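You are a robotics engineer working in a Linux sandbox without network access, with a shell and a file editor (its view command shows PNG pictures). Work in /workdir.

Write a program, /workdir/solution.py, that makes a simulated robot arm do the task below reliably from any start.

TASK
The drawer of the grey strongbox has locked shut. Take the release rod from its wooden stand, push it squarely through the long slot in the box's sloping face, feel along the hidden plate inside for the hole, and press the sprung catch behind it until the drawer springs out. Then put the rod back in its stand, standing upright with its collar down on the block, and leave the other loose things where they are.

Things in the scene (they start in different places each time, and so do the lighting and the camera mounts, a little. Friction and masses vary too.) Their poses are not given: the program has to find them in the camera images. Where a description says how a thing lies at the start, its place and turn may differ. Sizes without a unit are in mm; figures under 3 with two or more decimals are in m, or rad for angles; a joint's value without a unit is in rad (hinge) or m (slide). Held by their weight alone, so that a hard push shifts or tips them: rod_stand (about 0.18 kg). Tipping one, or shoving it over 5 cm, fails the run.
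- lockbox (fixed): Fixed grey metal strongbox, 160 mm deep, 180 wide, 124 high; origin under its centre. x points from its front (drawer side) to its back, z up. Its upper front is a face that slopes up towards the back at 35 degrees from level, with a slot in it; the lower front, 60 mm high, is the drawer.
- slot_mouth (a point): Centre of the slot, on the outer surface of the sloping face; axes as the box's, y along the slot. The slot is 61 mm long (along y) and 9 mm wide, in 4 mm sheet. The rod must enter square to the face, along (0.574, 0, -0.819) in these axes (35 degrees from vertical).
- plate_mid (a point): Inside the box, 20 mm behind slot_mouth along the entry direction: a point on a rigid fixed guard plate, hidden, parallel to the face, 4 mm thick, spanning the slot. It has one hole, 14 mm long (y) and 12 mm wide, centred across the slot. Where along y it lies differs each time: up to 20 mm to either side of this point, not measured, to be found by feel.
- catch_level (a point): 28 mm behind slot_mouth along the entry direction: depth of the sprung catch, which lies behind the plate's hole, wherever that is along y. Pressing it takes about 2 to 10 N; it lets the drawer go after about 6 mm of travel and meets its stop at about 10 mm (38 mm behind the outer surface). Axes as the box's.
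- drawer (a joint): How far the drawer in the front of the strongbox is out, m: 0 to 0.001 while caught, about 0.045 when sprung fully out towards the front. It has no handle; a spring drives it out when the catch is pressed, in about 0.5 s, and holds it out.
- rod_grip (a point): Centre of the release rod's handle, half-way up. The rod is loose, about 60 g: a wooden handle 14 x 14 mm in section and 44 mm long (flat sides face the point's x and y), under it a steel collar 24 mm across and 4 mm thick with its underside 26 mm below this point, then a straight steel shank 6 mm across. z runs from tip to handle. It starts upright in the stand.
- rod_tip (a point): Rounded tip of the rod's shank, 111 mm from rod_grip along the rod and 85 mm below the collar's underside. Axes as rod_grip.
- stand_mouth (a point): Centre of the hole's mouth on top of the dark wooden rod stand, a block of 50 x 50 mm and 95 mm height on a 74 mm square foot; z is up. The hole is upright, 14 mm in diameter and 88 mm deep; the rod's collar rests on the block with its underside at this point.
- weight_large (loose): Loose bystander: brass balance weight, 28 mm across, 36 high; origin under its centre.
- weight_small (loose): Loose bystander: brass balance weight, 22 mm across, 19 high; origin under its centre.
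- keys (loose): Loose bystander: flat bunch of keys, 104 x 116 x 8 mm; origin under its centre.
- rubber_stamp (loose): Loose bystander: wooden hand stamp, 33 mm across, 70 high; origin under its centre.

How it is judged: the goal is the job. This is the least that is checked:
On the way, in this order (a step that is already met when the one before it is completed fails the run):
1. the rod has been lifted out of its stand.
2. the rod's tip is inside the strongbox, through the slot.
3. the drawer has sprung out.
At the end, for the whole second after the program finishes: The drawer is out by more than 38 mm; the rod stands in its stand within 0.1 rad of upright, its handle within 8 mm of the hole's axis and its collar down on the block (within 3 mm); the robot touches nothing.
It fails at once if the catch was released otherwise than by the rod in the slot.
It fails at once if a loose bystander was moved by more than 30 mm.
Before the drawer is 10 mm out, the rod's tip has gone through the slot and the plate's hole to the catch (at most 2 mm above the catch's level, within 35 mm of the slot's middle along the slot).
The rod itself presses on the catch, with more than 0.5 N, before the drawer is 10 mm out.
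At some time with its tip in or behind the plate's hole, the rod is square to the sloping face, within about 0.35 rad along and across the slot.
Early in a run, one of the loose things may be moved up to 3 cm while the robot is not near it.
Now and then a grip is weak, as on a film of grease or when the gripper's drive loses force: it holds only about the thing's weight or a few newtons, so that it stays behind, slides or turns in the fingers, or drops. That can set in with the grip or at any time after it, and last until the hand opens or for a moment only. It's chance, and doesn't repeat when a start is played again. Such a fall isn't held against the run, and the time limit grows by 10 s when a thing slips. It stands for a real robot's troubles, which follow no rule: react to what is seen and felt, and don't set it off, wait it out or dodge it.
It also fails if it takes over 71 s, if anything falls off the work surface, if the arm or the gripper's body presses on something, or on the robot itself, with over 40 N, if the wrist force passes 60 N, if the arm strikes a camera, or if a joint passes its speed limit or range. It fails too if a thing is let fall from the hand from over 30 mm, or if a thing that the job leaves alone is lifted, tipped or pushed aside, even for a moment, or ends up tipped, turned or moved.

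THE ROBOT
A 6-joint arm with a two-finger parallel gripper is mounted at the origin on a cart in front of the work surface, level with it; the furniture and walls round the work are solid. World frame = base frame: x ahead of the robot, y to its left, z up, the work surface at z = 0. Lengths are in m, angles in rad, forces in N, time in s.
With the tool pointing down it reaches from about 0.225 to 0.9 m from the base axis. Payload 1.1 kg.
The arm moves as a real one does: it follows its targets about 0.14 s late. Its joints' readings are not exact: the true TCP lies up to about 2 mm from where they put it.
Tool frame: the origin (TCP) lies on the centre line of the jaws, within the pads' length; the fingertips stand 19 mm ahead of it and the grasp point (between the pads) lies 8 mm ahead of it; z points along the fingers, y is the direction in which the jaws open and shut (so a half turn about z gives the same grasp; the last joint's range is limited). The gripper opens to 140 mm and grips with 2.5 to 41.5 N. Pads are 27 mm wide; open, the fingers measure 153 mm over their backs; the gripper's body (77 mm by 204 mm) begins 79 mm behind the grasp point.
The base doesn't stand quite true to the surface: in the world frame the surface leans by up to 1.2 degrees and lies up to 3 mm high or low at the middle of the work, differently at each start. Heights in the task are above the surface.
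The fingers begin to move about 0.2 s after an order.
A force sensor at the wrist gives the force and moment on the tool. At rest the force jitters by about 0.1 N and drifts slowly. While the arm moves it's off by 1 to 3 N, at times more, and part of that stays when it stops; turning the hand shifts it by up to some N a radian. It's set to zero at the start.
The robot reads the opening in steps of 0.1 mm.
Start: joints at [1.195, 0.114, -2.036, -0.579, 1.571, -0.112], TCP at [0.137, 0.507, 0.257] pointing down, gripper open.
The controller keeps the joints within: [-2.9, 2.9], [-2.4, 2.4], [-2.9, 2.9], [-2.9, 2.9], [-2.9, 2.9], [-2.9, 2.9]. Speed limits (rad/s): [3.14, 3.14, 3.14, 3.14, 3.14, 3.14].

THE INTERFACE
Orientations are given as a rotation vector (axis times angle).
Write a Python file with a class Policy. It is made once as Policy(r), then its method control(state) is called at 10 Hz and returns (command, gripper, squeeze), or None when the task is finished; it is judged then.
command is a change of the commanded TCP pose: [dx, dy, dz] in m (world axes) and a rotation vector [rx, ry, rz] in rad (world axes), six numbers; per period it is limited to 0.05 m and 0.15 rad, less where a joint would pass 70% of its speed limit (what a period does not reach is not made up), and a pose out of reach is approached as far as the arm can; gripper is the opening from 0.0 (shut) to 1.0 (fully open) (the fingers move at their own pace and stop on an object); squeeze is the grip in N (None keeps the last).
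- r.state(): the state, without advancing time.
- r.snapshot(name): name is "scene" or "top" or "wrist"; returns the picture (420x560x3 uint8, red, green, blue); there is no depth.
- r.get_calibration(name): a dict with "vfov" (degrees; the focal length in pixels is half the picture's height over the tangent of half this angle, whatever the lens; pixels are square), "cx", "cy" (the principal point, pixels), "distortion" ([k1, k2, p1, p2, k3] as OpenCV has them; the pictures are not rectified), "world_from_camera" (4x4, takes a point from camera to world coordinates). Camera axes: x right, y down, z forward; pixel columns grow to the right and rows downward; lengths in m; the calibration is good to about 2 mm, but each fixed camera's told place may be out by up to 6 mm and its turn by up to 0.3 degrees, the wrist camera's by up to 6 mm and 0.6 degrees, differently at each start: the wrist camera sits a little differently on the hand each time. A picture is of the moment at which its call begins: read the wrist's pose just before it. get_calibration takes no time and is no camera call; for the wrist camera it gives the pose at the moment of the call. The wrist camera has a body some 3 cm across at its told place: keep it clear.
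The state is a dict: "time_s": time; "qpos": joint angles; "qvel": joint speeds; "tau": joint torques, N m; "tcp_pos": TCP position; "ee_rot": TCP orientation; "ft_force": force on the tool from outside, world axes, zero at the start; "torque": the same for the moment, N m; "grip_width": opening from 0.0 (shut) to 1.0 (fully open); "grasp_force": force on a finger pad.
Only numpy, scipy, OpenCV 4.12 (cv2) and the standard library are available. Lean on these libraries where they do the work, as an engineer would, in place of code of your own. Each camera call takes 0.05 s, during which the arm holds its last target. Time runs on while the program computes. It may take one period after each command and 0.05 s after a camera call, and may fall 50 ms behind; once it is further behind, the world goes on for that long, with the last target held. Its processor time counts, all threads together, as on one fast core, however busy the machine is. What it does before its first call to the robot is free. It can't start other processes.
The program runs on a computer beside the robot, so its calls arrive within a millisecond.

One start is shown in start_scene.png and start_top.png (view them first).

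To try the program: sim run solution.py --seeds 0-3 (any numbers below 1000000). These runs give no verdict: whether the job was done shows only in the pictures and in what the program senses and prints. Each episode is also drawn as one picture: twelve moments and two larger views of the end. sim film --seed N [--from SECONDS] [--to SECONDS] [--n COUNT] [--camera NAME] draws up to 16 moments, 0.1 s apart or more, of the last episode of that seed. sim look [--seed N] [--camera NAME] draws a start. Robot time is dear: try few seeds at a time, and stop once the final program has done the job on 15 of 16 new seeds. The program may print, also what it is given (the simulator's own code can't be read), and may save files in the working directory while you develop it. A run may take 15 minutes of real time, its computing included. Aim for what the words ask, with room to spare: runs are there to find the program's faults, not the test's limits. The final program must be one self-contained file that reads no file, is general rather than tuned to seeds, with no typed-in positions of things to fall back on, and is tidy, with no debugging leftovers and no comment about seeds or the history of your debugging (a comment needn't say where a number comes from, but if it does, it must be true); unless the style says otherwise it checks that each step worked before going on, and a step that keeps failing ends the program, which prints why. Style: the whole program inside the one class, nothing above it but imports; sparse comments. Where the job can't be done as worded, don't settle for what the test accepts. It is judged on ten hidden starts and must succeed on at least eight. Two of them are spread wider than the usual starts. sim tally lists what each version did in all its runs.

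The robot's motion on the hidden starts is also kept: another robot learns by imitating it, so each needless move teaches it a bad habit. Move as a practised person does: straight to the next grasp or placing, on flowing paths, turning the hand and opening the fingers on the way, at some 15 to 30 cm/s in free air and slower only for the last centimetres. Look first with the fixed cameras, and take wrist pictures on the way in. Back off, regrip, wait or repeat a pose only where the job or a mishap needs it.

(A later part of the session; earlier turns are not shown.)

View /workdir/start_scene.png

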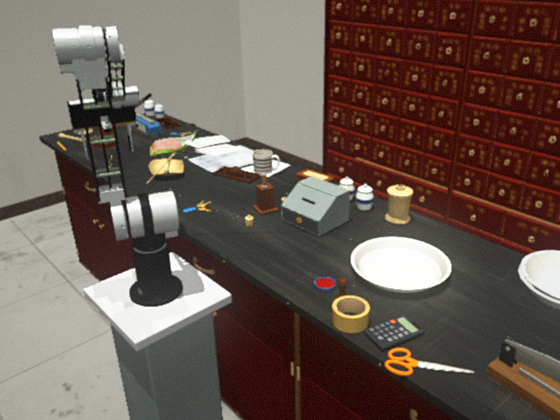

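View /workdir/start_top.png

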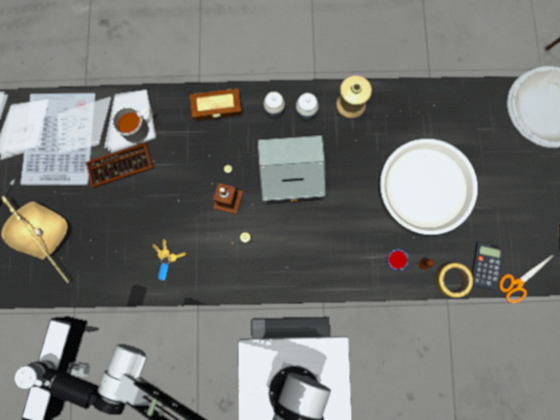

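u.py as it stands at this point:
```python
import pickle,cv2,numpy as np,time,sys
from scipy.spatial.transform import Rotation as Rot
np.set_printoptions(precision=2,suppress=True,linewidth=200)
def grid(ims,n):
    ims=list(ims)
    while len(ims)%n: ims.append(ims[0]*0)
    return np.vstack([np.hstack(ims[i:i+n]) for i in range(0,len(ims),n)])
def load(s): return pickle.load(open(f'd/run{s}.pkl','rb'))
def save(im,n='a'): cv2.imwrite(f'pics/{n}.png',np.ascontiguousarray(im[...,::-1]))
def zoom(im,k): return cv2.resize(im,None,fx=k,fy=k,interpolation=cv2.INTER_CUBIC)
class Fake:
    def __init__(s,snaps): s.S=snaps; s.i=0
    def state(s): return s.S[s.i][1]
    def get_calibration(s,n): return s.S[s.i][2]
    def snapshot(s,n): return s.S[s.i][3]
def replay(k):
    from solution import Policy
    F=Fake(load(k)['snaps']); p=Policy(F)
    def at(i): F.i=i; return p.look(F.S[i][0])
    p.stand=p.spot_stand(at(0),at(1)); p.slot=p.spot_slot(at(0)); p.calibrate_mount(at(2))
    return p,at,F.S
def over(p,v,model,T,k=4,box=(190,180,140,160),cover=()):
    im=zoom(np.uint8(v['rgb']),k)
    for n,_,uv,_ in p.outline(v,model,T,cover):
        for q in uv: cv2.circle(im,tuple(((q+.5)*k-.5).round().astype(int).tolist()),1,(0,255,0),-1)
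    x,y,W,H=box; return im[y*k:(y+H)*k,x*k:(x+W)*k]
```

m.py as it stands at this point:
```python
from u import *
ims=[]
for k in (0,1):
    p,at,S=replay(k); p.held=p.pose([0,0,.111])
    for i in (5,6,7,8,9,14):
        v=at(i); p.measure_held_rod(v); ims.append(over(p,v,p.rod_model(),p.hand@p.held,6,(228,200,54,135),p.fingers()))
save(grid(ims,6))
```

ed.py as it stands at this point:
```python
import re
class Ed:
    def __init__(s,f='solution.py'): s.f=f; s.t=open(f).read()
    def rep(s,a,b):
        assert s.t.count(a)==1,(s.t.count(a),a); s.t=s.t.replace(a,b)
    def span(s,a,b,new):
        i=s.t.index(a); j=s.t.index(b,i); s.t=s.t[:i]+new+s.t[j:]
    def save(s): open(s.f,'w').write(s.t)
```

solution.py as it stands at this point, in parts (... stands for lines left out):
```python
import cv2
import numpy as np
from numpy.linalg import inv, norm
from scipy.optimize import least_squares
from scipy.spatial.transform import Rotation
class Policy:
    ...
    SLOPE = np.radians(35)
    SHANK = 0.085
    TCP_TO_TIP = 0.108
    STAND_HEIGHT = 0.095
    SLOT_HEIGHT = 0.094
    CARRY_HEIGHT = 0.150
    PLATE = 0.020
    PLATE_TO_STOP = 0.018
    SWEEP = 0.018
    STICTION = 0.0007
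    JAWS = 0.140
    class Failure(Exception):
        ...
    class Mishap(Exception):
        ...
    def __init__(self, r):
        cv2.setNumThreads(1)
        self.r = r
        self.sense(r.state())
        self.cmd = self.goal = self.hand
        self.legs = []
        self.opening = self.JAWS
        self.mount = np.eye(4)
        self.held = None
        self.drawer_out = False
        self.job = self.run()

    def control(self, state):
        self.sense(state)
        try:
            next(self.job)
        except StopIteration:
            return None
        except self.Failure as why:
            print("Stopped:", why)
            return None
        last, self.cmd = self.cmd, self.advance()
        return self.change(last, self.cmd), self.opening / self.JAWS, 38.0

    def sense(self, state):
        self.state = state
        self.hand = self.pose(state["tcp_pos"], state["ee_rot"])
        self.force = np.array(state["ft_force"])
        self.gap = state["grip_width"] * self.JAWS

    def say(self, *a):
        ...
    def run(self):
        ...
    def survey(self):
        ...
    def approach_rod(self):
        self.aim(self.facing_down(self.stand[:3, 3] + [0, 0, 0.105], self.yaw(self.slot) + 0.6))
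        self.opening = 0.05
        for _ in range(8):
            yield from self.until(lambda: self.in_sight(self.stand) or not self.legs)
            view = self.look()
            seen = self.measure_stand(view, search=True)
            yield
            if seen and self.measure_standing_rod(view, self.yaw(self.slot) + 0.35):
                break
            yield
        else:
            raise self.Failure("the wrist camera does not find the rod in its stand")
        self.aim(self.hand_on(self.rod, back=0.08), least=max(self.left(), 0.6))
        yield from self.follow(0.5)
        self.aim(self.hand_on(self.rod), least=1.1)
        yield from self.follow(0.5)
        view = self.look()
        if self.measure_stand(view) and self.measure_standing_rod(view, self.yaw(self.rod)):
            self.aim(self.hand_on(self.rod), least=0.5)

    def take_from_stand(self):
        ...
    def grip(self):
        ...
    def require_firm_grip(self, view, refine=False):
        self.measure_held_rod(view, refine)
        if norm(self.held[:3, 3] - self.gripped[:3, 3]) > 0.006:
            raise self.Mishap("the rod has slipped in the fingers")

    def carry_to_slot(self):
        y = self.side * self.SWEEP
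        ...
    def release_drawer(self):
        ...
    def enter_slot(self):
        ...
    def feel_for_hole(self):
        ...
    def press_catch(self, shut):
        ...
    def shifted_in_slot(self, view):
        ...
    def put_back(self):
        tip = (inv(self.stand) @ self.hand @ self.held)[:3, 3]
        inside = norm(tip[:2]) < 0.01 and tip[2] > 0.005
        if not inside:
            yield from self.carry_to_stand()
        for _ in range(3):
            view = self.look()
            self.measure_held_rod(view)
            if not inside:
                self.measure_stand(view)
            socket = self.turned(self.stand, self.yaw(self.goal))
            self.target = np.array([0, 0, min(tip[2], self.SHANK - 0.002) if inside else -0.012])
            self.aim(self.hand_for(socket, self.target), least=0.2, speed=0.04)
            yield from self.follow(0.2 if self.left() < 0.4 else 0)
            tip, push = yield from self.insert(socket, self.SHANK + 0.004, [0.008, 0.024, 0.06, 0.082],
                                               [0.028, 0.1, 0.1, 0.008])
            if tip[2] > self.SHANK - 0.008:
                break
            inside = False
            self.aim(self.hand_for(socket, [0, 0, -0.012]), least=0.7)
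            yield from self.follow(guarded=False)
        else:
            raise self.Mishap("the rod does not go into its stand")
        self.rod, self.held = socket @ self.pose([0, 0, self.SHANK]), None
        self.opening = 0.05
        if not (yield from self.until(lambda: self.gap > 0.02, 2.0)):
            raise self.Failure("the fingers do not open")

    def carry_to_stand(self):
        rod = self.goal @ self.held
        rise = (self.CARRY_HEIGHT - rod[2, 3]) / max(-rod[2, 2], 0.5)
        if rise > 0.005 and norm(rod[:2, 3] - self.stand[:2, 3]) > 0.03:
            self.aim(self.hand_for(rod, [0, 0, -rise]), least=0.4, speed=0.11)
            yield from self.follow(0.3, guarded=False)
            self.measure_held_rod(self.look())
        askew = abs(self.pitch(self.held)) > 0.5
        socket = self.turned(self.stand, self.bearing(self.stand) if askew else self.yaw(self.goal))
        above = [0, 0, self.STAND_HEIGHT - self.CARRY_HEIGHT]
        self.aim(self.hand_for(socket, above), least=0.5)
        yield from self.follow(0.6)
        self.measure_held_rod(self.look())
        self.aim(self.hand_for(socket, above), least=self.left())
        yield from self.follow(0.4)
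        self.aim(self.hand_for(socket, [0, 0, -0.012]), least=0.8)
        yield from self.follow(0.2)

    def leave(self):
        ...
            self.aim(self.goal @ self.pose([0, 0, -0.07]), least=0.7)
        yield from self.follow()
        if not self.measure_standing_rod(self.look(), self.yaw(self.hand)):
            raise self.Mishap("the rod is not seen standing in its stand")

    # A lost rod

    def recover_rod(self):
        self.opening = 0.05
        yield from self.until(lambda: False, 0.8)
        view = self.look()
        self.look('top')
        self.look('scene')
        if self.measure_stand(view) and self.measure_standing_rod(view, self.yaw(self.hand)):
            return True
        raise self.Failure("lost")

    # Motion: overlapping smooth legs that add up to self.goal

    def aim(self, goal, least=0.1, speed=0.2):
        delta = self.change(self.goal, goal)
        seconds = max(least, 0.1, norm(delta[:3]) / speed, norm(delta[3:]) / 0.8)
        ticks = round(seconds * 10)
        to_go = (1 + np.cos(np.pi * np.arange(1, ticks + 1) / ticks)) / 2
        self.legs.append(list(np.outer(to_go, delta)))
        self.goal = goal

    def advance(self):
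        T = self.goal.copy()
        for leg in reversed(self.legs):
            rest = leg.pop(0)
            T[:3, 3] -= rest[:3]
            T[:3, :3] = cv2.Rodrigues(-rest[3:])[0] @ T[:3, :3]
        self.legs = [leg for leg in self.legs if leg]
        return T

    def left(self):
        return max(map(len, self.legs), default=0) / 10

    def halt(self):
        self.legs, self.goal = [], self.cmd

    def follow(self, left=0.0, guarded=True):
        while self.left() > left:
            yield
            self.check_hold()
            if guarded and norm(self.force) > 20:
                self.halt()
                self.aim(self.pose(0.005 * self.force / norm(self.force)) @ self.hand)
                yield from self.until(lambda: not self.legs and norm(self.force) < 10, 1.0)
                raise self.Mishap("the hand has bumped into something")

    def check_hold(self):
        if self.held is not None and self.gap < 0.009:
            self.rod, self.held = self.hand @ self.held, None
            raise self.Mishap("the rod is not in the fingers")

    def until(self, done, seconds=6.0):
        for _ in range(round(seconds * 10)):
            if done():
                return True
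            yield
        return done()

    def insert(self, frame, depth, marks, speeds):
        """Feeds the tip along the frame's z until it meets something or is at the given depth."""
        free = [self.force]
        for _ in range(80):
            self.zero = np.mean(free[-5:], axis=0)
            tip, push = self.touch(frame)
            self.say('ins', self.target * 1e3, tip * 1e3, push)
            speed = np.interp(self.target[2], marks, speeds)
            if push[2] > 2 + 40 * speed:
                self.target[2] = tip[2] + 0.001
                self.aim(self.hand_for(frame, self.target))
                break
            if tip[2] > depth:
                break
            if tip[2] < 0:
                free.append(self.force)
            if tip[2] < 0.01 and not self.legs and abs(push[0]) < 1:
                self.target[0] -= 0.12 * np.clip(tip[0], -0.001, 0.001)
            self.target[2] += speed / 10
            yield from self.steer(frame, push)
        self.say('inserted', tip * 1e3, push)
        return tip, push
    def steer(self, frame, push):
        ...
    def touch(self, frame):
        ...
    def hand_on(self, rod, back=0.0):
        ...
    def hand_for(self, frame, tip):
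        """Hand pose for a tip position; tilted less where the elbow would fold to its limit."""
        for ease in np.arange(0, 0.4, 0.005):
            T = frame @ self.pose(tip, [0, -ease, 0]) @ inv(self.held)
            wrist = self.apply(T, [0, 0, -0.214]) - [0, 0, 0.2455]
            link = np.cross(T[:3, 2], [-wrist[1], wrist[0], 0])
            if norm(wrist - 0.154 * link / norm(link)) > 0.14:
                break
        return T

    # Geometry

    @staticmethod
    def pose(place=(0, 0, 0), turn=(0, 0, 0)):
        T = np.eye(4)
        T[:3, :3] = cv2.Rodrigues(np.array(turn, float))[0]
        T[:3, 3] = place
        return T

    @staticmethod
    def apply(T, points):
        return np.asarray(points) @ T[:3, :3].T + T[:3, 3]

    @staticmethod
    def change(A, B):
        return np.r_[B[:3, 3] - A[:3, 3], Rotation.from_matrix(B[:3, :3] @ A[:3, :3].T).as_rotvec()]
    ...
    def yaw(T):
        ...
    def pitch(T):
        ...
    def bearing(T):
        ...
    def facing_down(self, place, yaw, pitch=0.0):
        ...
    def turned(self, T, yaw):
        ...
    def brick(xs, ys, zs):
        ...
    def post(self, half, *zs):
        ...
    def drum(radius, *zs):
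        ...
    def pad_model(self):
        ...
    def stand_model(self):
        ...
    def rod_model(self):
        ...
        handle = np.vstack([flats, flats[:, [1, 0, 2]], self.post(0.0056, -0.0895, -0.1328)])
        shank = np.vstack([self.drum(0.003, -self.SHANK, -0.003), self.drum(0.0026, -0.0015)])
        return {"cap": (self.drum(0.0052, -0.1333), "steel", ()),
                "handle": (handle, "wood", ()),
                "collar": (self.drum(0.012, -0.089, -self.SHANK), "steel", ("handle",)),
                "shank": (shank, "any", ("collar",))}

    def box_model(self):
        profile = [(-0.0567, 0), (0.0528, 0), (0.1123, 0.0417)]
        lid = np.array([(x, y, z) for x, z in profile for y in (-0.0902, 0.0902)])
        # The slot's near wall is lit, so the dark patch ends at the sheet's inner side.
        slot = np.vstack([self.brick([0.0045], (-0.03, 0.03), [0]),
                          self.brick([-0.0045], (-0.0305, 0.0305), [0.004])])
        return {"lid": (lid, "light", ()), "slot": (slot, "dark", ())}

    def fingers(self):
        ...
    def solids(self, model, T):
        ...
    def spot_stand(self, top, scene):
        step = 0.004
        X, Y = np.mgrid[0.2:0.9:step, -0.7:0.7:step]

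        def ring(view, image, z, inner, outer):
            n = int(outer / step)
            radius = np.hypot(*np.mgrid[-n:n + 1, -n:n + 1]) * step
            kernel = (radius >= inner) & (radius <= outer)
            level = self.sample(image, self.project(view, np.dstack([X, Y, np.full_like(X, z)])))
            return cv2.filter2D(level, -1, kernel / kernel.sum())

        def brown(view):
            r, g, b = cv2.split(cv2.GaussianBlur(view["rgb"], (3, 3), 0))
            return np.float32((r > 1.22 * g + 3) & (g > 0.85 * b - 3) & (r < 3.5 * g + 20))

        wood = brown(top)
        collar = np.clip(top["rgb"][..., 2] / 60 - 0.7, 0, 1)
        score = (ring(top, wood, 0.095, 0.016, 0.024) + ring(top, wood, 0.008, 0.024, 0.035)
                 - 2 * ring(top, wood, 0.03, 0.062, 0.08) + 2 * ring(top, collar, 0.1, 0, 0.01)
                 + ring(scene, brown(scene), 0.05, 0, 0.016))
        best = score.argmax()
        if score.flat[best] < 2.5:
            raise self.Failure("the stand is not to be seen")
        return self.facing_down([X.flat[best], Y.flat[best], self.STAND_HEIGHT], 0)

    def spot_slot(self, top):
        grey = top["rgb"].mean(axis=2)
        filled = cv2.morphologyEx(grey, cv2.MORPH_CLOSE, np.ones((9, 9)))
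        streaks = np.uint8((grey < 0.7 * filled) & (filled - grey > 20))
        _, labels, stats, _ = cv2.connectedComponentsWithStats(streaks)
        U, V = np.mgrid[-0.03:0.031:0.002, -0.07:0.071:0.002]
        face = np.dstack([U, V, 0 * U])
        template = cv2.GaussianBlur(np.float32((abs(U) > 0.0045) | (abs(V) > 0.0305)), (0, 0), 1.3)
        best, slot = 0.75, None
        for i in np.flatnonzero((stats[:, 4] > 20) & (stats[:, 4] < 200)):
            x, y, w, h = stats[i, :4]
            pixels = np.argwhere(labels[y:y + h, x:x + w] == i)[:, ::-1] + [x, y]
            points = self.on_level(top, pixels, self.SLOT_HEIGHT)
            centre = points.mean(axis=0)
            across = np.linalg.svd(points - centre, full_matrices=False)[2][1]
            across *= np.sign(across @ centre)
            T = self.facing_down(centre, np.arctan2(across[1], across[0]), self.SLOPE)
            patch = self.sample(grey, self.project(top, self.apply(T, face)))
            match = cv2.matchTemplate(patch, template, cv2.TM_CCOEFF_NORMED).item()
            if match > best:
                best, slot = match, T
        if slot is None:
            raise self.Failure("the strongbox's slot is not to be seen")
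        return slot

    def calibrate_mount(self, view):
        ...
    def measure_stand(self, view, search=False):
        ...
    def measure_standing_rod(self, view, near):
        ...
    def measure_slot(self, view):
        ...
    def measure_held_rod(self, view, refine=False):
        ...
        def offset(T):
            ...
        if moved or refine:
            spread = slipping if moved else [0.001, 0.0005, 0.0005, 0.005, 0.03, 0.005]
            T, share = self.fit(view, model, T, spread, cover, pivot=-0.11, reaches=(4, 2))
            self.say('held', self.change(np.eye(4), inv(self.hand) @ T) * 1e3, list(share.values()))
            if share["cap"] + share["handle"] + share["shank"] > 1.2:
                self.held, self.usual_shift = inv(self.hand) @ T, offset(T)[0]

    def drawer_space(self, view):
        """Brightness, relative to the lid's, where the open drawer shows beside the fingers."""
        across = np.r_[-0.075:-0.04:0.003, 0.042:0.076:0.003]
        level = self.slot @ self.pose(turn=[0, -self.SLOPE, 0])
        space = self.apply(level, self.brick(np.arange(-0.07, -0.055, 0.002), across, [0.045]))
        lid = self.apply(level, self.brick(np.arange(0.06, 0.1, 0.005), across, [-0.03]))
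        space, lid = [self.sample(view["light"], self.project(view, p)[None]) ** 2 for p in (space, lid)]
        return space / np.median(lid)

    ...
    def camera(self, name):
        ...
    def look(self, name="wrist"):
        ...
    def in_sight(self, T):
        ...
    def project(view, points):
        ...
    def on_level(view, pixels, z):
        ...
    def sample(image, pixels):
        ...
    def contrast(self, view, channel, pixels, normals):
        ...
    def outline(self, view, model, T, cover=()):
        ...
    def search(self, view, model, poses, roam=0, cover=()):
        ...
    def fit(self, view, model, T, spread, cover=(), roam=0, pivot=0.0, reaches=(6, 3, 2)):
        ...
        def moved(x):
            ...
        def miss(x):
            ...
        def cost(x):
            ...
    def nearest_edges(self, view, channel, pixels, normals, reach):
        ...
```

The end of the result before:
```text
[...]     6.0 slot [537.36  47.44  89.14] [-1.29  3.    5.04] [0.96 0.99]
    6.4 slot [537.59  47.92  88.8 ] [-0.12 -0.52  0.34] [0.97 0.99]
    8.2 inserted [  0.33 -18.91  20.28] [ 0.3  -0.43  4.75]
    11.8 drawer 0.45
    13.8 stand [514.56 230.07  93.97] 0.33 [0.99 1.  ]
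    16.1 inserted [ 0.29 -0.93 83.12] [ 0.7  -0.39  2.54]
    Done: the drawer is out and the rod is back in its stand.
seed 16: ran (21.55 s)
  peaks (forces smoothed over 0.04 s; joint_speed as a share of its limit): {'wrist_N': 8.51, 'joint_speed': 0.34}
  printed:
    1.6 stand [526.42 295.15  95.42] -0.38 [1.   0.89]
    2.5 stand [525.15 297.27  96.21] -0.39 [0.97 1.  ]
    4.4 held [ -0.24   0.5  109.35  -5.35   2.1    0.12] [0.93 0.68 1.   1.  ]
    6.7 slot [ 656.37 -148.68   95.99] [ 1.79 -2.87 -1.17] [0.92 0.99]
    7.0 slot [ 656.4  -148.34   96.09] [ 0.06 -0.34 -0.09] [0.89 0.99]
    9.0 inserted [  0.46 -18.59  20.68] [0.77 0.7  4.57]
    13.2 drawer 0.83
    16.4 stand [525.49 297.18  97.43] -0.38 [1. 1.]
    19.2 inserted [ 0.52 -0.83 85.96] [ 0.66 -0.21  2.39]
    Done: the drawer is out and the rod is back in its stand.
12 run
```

```bash
cd /workdir; cat > m.py <<'E'
from u import *
S=load(12)['snaps'];A=load(11)['snaps'];C=load(15)['snaps']
save(grid([zoom(S[0][3][70:280,100:380],2),zoom(S[1][3][80:290,140:420],2),S[6][3],A[3][3],A[4][3],A[5][3],C[3][3],C[4][3],C[5][3]],3))
for k in range(1,17):
    T=load(k)['ticks']; print(k,[(round(t[0]['time_s'],1),round(t[0]['grasp_force'])) for t in T if t[0]['grip_width']<.104 and t[0]['grasp_force']<34])
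E
python3 m.py
```

View /workdir/pics/a.png

```text
1 [(4.7, 21), (4.8, 7)]
2 []
3 []
4 []
5 []
6 []
7 []
8 []
9 []
10 []
11 []
12 []
13 []
14 []
15 []
16 []
```

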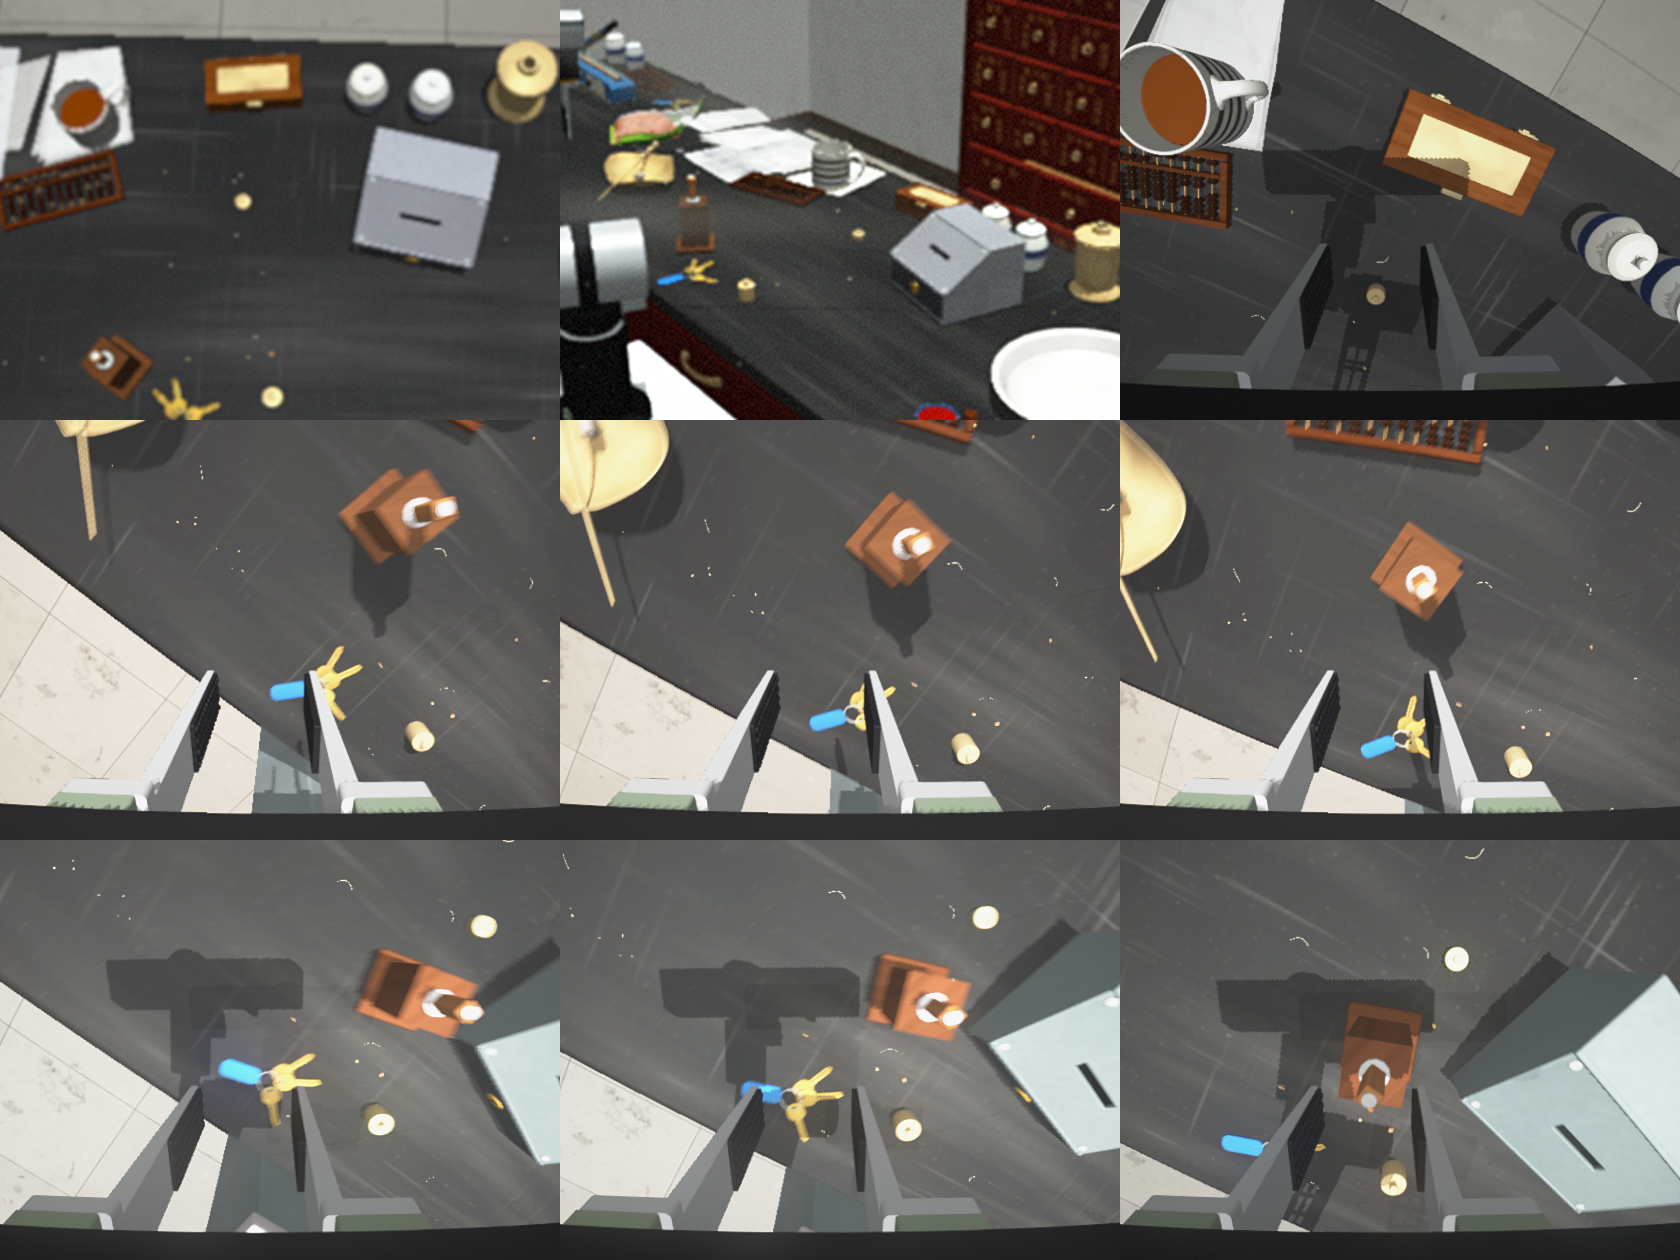

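```bash
cd /workdir; cat > e3.py <<'E'
from ed import Ed
e=Ed()
e.span("        except self.Failure as why:","    def sense(",'''        except (self.Failure, self.Mishap) as why:
            print("Stopped:", why)
            return None
        self.limp = self.limp + 1 if self.held is not None and state["grasp_force"] < 15 else 0
        wanted = self.advance()
        step = self.change(self.cmd, wanted)
        swing = abs(self.arm(wanted)[0] - self.arm(self.cmd)[0]).max()
        step /= max(1, swing / 0.17, norm(step[:3]) / 0.045, norm(step[3:]) / 0.14)
        self.cmd = self.stepped(self.cmd, step)
        return step, self.opening / self.JAWS, 38.0

''')
e.rep("        self.drawer_out = False\n","        self.limp = 0\n        self.drawer_out = False\n")
e.rep('''            rest = leg.pop(0)
            T[:3, 3] -= rest[:3]
            T[:3, :3] = cv2.Rodrigues(-rest[3:])[0] @ T[:3, :3]
''','''            T = self.stepped(T, -leg.pop(0))
''')
e.rep("T = self.goal.copy()","T = self.goal")
e.rep("norm(delta[3:]) / 0.8)","norm(delta[3:] / [0.5, 0.5, 0.8]))")
e.rep('''            raise self.Mishap("the rod has slipped in the fingers")
''','''            raise self.Mishap("the rod has slipped in the fingers")
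        if self.limp > 4:
            raise self.Mishap("the grip has lost its force")
''')
e.span("            wrist = self.apply(T, [0, 0, -0.214])","    # Geometry",'''            if self.arm(T)[0][2] > -2.79:
                break
        return T

    def arm(self, T):
        """Joint angles for a hand pose, and the places of the two wrist housings."""
        upper, fore = 0.43675, 0.38019
        wrist = self.apply(T, [0, 0, -0.214])
        base = np.arctan2(wrist[1], wrist[0]) - np.arcsin(min(0.0587 / norm(wrist[:2]), 1))
        ahead, left, _ = self.pose(turn=[0, 0, base])[:3, :3].T
        link = np.cross(T[:3, 2], left)
        link /= norm(link)
        knuckle = wrist - 0.1538 * link
        x, z = knuckle @ ahead, knuckle[2] - 0.2455
        elbow = np.arccos(np.clip((x * x + z * z - upper ** 2 - fore ** 2) / (2 * upper * fore), -1, 1))
        shoulder = np.arctan2(x, z) - np.arctan2(fore * np.sin(elbow), upper + fore * np.cos(elbow))
        joints = [base, shoulder, -elbow, np.arctan2(link @ ahead, link[2]) - shoulder - elbow,
                  np.arccos(-T[:3, 2] @ left), np.arctan2(-T[:3, 1] @ link, T[:3, 0] @ link)]
        return np.array(joints), np.array([wrist, knuckle])

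    def room(self, T):
        """Least distance of hand and wrist from box, stand and surface; negative if out of reach."""
        joints, housings = self.arm(T)
        if abs(joints).max() > 2.8 or joints[2] > -0.3:
            return -1.0
        body = self.brick((-0.039, 0, 0.039), np.linspace(-0.102, 0.102, 11), (-0.071, -0.1, -0.13))
        fingers = self.brick((-0.014, 0.014), (-0.028, 0.028), (-0.05, -0.025, 0))
        camera = self.brick((0.06, 0.105), (-0.01, 0.03), (-0.175, -0.135))
        points = np.vstack([housings, self.apply(T, np.vstack([body, fingers, camera]))])
        x, y, z = self.apply(inv(self.box_frame()), points).T
        over_face = -self.apply(inv(self.slot), points)[:, 2]
        box = np.max([abs(x - 0.034) - 0.08, abs(y) - 0.09, -z - 0.03, over_face], axis=0)
        drawer = np.max([abs(x) - 0.046 - 0.045 * self.drawer_out, abs(y) - 0.09, 0.034 - z], axis=0)
        u, v, w = self.apply(inv(self.stand), points).T
        gaps = np.min([box, drawer, np.maximum(np.hypot(u, v) - 0.036, -w), self.SLOT_HEIGHT - z], axis=0)
        gaps[:2] -= 0.07
        return gaps.min()

''')
e.rep('''    @staticmethod
    def yaw(T):''','''    def stepped(self, T, step):
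        moved = self.pose(turn=step[3:]) @ T
        moved[:3, 3] = T[:3, 3] + step[:3]
        return moved

    def box_frame(self):
        return self.slot @ self.pose(turn=[0, -self.SLOPE, 0])

    @staticmethod
    def yaw(T):''')
e.rep("        level = self.slot @ self.pose(turn=[0, -self.SLOPE, 0])\n","        level = self.box_frame()\n")
e.rep('''        askew = abs(self.pitch(self.held)) > 0.5
        socket = self.turned(self.stand, self.bearing(self.stand) if askew else self.yaw(self.goal))
''','''        socket = self.turned(self.stand, self.yaw(self.goal))
        if abs(self.pitch(self.held)) > 0.5:
            sockets = [self.turned(self.stand, self.bearing(self.stand) + a) for a in (0, 0.4, -0.4, 0.8, -0.8)]
            socket = max(sockets, key=lambda T: min(self.room(self.hand_for(T, [0, 0, self.SHANK])), 0.02))
''')
e.span("    def recover_rod(","    # Motion:",'''    def recover_rod(self):
        """Finds the rod again. Returns True if it is in its stand, and picks it up if not."""
        self.opening = 0.05
        lost = self.rod[:2, 3]
        for shift in (None, (0, 0), (-0.06, 0.1), (0.08, -0.1), (0.12, 0.08)):
            if shift:
                self.aim(self.pose([0, 0, 0.27 - self.goal[2, 3]]) @ self.goal)
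                yield from self.follow(0.4)
                self.aim(self.facing_down([*(lost + shift), 0.27], self.bearing(self.rod)), least=0.6)
            yield from self.settle(0.2 if shift else 0.8)
            view = self.look()
            if self.measure_stand(view) and self.measure_standing_rod(view, self.yaw(self.hand)):
                if not self.drawer_out and norm(self.hand[:2, 3] - self.rod[:2, 3]) > 0.01:
                    yield from self.descend_on_rod()
                return True
            if self.find_rod_in_slot(view):
                yield from self.pick_up(self.find_rod_in_slot, self.grasp_in_slot)
                return False
            if self.find_fallen_rod(view):
                yield from self.pick_up(self.find_fallen_rod, self.grasp_fallen)
                self.aim(self.pose([0, 0, 0.22 - self.goal[2, 3]]) @ self.goal, least=0.8)
                yield from self.follow(0.3)
                self.measure_held_rod(self.look(), refine=True)
                return False
        raise self.Failure("the lost rod is not to be seen")

    def pick_up(self, find, plan):
        self.opening = 0.036
        grasp, back = plan()
        self.aim(self.pose(0.07 * back + [0, 0, max(0.13 - grasp[2, 3], 0)]) @ grasp, least=0.5)
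        yield from self.follow(0.3)
        self.aim(self.pose(0.055 * back) @ grasp, least=0.5, speed=0.15)
        yield from self.settle(0.2)
        if not find(self.look()):
            raise self.Mishap("the lost rod is not where it was seen")
        first, (grasp, back) = grasp, plan()
        if norm(self.change(first, grasp) / ([0.03] * 3 + [0.5] * 3)) > 1:
            raise self.Mishap("the lost rod has rolled on")
        self.aim(self.pose(0.05 * back) @ grasp, least=0.3, speed=0.06)
        yield from self.follow(0.2)
        self.aim(self.pose(0.012 * back) @ grasp, least=0.9)
        yield from self.settle(0.1)
        free = self.force
        for height in np.linspace(0.0105, 0, 8):
            if (self.force - free) @ back > 3:
                self.aim(self.pose(0.001 * back) @ self.hand)
                break
            self.aim(self.pose(height * back) @ grasp)
            yield
        yield from self.grip()

    def grasp_in_slot(self):
        grasps = [self.hand_on(self.rod, 0.004) @ self.pose(turn=[0, -a, 0]) for a in (0, 0.15, 0.3, 0.45)]
        return self.first_with_room(grasps, -self.rod[:3, 2])

    def grasp_fallen(self):
        """The hand leans over the handle's end, so that it can later stand the rod upright."""
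        heading = np.arctan2(self.rod[1, 2], self.rod[0, 2])
        away = np.cos(heading - self.bearing(self.rod)) > 0
        surface = self.apply(self.rod, [0, 0, -0.087])[2] - 0.012
        grasps = []
        for lean in (0.75, 0.65, 0.55):
            fingertips = [*self.apply(self.rod, [0, 0, -0.106])[:2], surface + 0.0135 * np.sin(lean)]
            T = self.facing_down(fingertips, heading if away else heading + np.pi, lean if away else -lean)
            grasps.append(T @ self.pose([0, 0, -0.019]))
        return self.first_with_room(grasps, np.array([0, 0, 1.0]))

    def first_with_room(self, grasps, back):
        for T in grasps:
            if min(self.room(T), self.room(self.pose(0.07 * back) @ T)) > 0.005:
                return T, back
        raise self.Failure("the lost rod lies where the hand has no room to take it")

''')
e.rep('''find the rod in its stand")
        self.aim(self.hand_on(self.rod, back=0.08), least=max(self.left(), 0.6))
''','''find the rod in its stand")
        yield from self.descend_on_rod()

    def descend_on_rod(self):
        self.aim(self.hand_on(self.rod, back=0.08), least=max(self.left(), 0.6))
''')
e.rep("    def check_hold(self):",'''    def settle(self, seconds):
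        self.aim(self.goal, least=self.left() + seconds)
        yield from self.follow()

    def check_hold(self):''')
e.rep("    def box_model(self):",'''    def loose_rod_model(self):
        """The rod at an unknown turn about its axis, on any background."""
        model = self.rod_model()
        model["handle"] = (self.drum(0.0075, -0.09, -0.132), "wood", ())
        model["collar"] = (self.drum(0.0118, -0.089, -self.SHANK), "any", ("handle",))
        return model

    def box_model(self):''')
e.span("        wood = brown(top)\n","    def spot_slot",'''        wood = brown(top)
        collar = np.clip(top["rgb"][..., 2] / 60 - 0.7, 0, 1) * (top["wood"] < 0.35)
        score = (ring(top, wood, 0.095, 0.016, 0.024) + ring(top, wood, 0.008, 0.024, 0.035)
                 - 2 * ring(top, wood, 0.03, 0.062, 0.08) + ring(top, collar, 0.1, 0, 0.01)
                 + ring(scene, brown(scene), 0.05, 0, 0.016) / 2)
        model, candidates = self.stand_model(), []
        for _ in range(3):
            i = score.argmax()
            place = [X.flat[i], Y.flat[i], self.STAND_HEIGHT]
            T = self.search(top, model, [self.facing_down(place, a) for a in np.arange(-3, 3) * np.pi / 12], 2)
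            T, share = self.fit(top, model, T, [0.01, 0.01, 0.0001, 0.0001, 0.0001, 0.2], reaches=(3,))
            candidates.append((score.flat[i] + sum(share.values()), T))
            self.say('cand', place, score.flat[i], list(share.values()))
            score[np.hypot(X - place[0], Y - place[1]) < 0.06] = 0
        best, stand = max(candidates, key=lambda c: c[0])
        if best < 2.5:
            raise self.Failure("the stand is not to be seen")
        return stand

''')
e.rep("    def drawer_space(",'''    def find_rod_in_slot(self, view):
        model, cover = self.loose_rod_model(), self.fingers()
        x, y, z = self.apply(inv(self.slot), self.rod[:3, 3])
        if norm([x, y, z]) > 0.09:
            return False
        poses = [self.slot @ self.pose([0, y, 0], [roll, sag, 0]) @ self.pose([0, 0, 0.027])
                 for roll in np.arange(-5, 6) * 0.1 for sag in np.arange(-6, 2) * 0.08]
        T = self.search(view, model, poses, 6, cover)
        T, share = self.fit(view, model, T, [0.002, 0.006, 0.005, 0.1, 0.1, 0.001], cover, pivot=-0.027)
        self.say('in slot?', self.change(np.eye(4), inv(self.slot) @ T) * 1e3, list(share.values()))
        if share["cap"] < 0.6 or share["handle"] < 0.25:
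            return False
        self.rod = T
        return True

    def find_fallen_rod(self, view):
        """Looks for the handle's wood on the work surface and on the box's lid."""
        model, cover = self.loose_rod_model(), self.fingers()
        del model["cap"]
        r, g, _ = cv2.split(view["rgb"])
        wood = cv2.morphologyEx(np.uint8((view["wood"] > 0.6) & (g < 0.83 * r)), cv2.MORPH_OPEN, np.ones((3, 3)))
        box, best = self.box_frame(), 1.1
        surface = (self.stand[2, 3] - self.STAND_HEIGHT + self.slot[2, 3] - self.SLOT_HEIGHT) / 2
        for blob in cv2.findContours(wood, cv2.RETR_EXTERNAL, cv2.CHAIN_APPROX_SIMPLE)[0]:
            for on_lid, z in ((False, surface + 0.012), (True, box[2, 3] + 0.042)):
                centre, size, angle = cv2.minAreaRect(np.float32(self.on_level(view, blob, z)[:, :2]))
                x, y, _ = self.apply(inv(box), [*centre, z])
                if (on_lid != (abs(x - 0.034) < 0.08 and abs(y) < 0.09)
                        or not (0.034 < max(size) < 0.062 and 0.009 < min(size) < 0.028)):
                    continue
                heading = np.radians(angle + 90 * (size[1] > size[0]))
                poses = [self.facing_down([*centre, z], heading + end + a, np.pi / 2) @ self.pose([0, 0, 0.111])
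                         for end in (0, np.pi) for a in np.arange(-7, 8) * 0.025]
                T = self.search(view, model, poses, 4, cover)
                T, share = self.fit(view, model, T, [0.003, 0.01, 0.01, 0.1, 0.05, 0.001], cover, pivot=-0.087)
                self.say('fallen?', T[:3, 3] * 1e3, T[:3, 2], list(share.values()))
                if min(share["handle"], share["shank"]) > 0.3 and sum(share.values()) > best:
                    best, self.rod = sum(share.values()), T
        return best > 1.1

    def drawer_space(''')
e.save()
E
python3 e3.py; cat > m.py <<'E'
from u import *
for k in range(17):
    t=time.process_time();print('seed',k);p,at,S=replay(k);print(time.process_time()-t)
    print('ik',max(abs(p.arm(p.pose(t[0]['tcp_pos'],t[0]['ee_rot']))[0]-t[0]['qpos']).max() for t in load(k)['ticks']))
E
OMP_NUM_THREADS=1 python3 m.py | grep -v mount
```

```text
seed 0
0.1 cand [0.58 0.33 0.1 ] 2.84 [1. 1.]
0.1 cand [0.82 0.49 0.1 ] 2.06 [0.39 0.  ]
0.1 cand [ 0.25 -0.65  0.1 ] 1.76 [0.24 0.05]
0.19361495200000006
ik 8.298182131860621e-05
seed 1
0.1 cand [0.42 0.42 0.1 ] 2.86 [1. 1.]
0.1 cand [0.81 0.5  0.1 ] 2.09 [0.38 0.  ]
0.1 cand [ 0.25 -0.65  0.1 ] 1.88 [0.38 0.  ]
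0.11018531499999995
ik 0.0001329755561600976
seed 2
0.1 cand [0.56 0.32 0.1 ] 2.91 [1. 1.]
0.1 cand [0.82 0.5  0.1 ] 1.96 [0.34 0.  ]
0.1 cand [ 0.3  -0.64  0.1 ] 1.71 [0.37 0.  ]
0.10998161500000003
ik 8.53258749993202e-05
seed 3
0.1 cand [0.5  0.34 0.1 ] 2.94 [0.97 1.  ]
0.1 cand [0.82 0.49 0.1 ] 2.1 [0.39 0.  ]
0.1 cand [ 0.3  -0.65  0.1 ] 1.64 [0.42 0.05]
0.10938932499999998
ik 0.00013441618280296552
seed 4
0.1 cand [0.44 0.26 0.1 ] 3.03 [1. 1.]
0.1 cand [0.81 0.49 0.1 ] 2.07 [0.46 0.  ]
0.1 cand [ 0.28 -0.64  0.1 ] 1.77 [0.45 0.04]
0.12321804200000008
ik 8.075615744518316e-05
seed 5
0.1 cand [0.56 0.34 0.1 ] 3.01 [1.   0.94]
0.1 cand [0.82 0.49 0.1 ] 2.1 [0.48 0.24]
0.1 cand [ 0.3  -0.64  0.1 ] 1.71 [0.48 0.  ]
0.12275425499999981
ik 8.181267557838545e-05
seed 6
0.1 cand [0.48 0.33 0.1 ] 2.96 [0.97 1.  ]
0.1 cand [0.81 0.49 0.1 ] 2.05 [0.42 0.  ]
0.1 cand [ 0.25 -0.66  0.1 ] 1.71 [0.28 0.08]
0.11746875000000001
ik 8.861834099072041e-05
seed 7
0.1 cand [0.57 0.32 0.1 ] 2.93 [1.   0.95]
0.1 cand [0.82 0.5  0.1 ] 2.06 [0.48 0.  ]
0.1 cand [ 0.3  -0.64  0.1 ] 1.71 [0.38 0.  ]
0.12529892600000014
ik 8.199617167226059e-05
seed 8
0.1 cand [0.47 0.28 0.1 ] 3.02 [0.74 0.91]
0.1 cand [0.82 0.49 0.1 ] 2.08 [0.48 0.11]
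0.1 cand [0.67 0.58 0.1 ] 1.68 [0.53 0.04]
0.12899977799999984
ik 9.178803781462186e-05
seed 9
0.1 cand [0.57 0.35 0.1 ] 2.88 [1. 1.]
0.1 cand [0.82 0.49 0.1 ] 1.98 [0.42 0.  ]
0.1 cand [ 0.25 -0.65  0.1 ] 1.71 [0.1  0.05]
0.1290013590000001
ik 9.367749445221563e-05
seed 10
0.1 cand [0.57 0.25 0.1 ] 2.96 [0.95 0.92]
0.1 cand [0.82 0.5  0.1 ] 2.08 [0.37 0.  ]
0.1 cand [ 0.24 -0.65  0.1 ] 1.82 [0.25 0.12]
0.12376799499999991
ik 7.876658001393366e-05
seed 11
0.1 cand [0.53 0.42 0.1 ] 2.93 [0.9  0.82]
0.1 cand [0.8  0.49 0.1 ] 1.99 [0.26 0.  ]
0.1 cand [0.64 0.58 0.1 ] 1.75 [0.79 0.  ]
0.13903267699999988
ik 8.66344988634804e-05
seed 12
0.1 cand [0.4 0.4 0.1] 2.49 [1. 1.]
0.1 cand [0.82 0.5  0.1 ] 2.07 [0.42 0.  ]
0.1 cand [ 0.3  -0.64  0.1 ] 1.77 [0.4 0. ]
0.12561546700000026
ik 0.0001356763450386378
seed 13
0.1 cand [0.49 0.44 0.1 ] 2.98 [1.   0.79]
0.1 cand [0.82 0.5  0.1 ] 2.05 [0.43 0.  ]
0.1 cand [ 0.25 -0.65  0.1 ] 1.75 [0.19 0.06]
0.12900415899999995
ik 8.9107336374461e-05
seed 14
0.1 cand [0.41 0.4  0.1 ] 2.89 [1. 1.]
0.1 cand [0.81 0.5  0.1 ] 2.02 [0.44 0.  ]
0.1 cand [ 0.24 -0.65  0.1 ] 1.79 [0.27 0.05]
0.1391244880000002
ik 0.00010021522932723848
seed 15
0.1 cand [0.51 0.23 0.1 ] 2.98 [1. 1.]
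0.1 cand [0.82 0.5  0.1 ] 2.06 [0.5 0. ]
0.1 cand [ 0.3  -0.64  0.1 ] 1.75 [0.44 0.  ]
0.13828609599999986
ik 8.253589656570526e-05
seed 16
0.1 cand [0.52 0.29 0.1 ] 2.94 [1.   0.91]
0.1 cand [0.81 0.49 0.1 ] 2.02 [0.45 0.  ]
0.1 cand [ 0.28 -0.66  0.1 ] 1.71 [0.45 0.04]
0.13740273599999986
ik 7.926014268400117e-05
```

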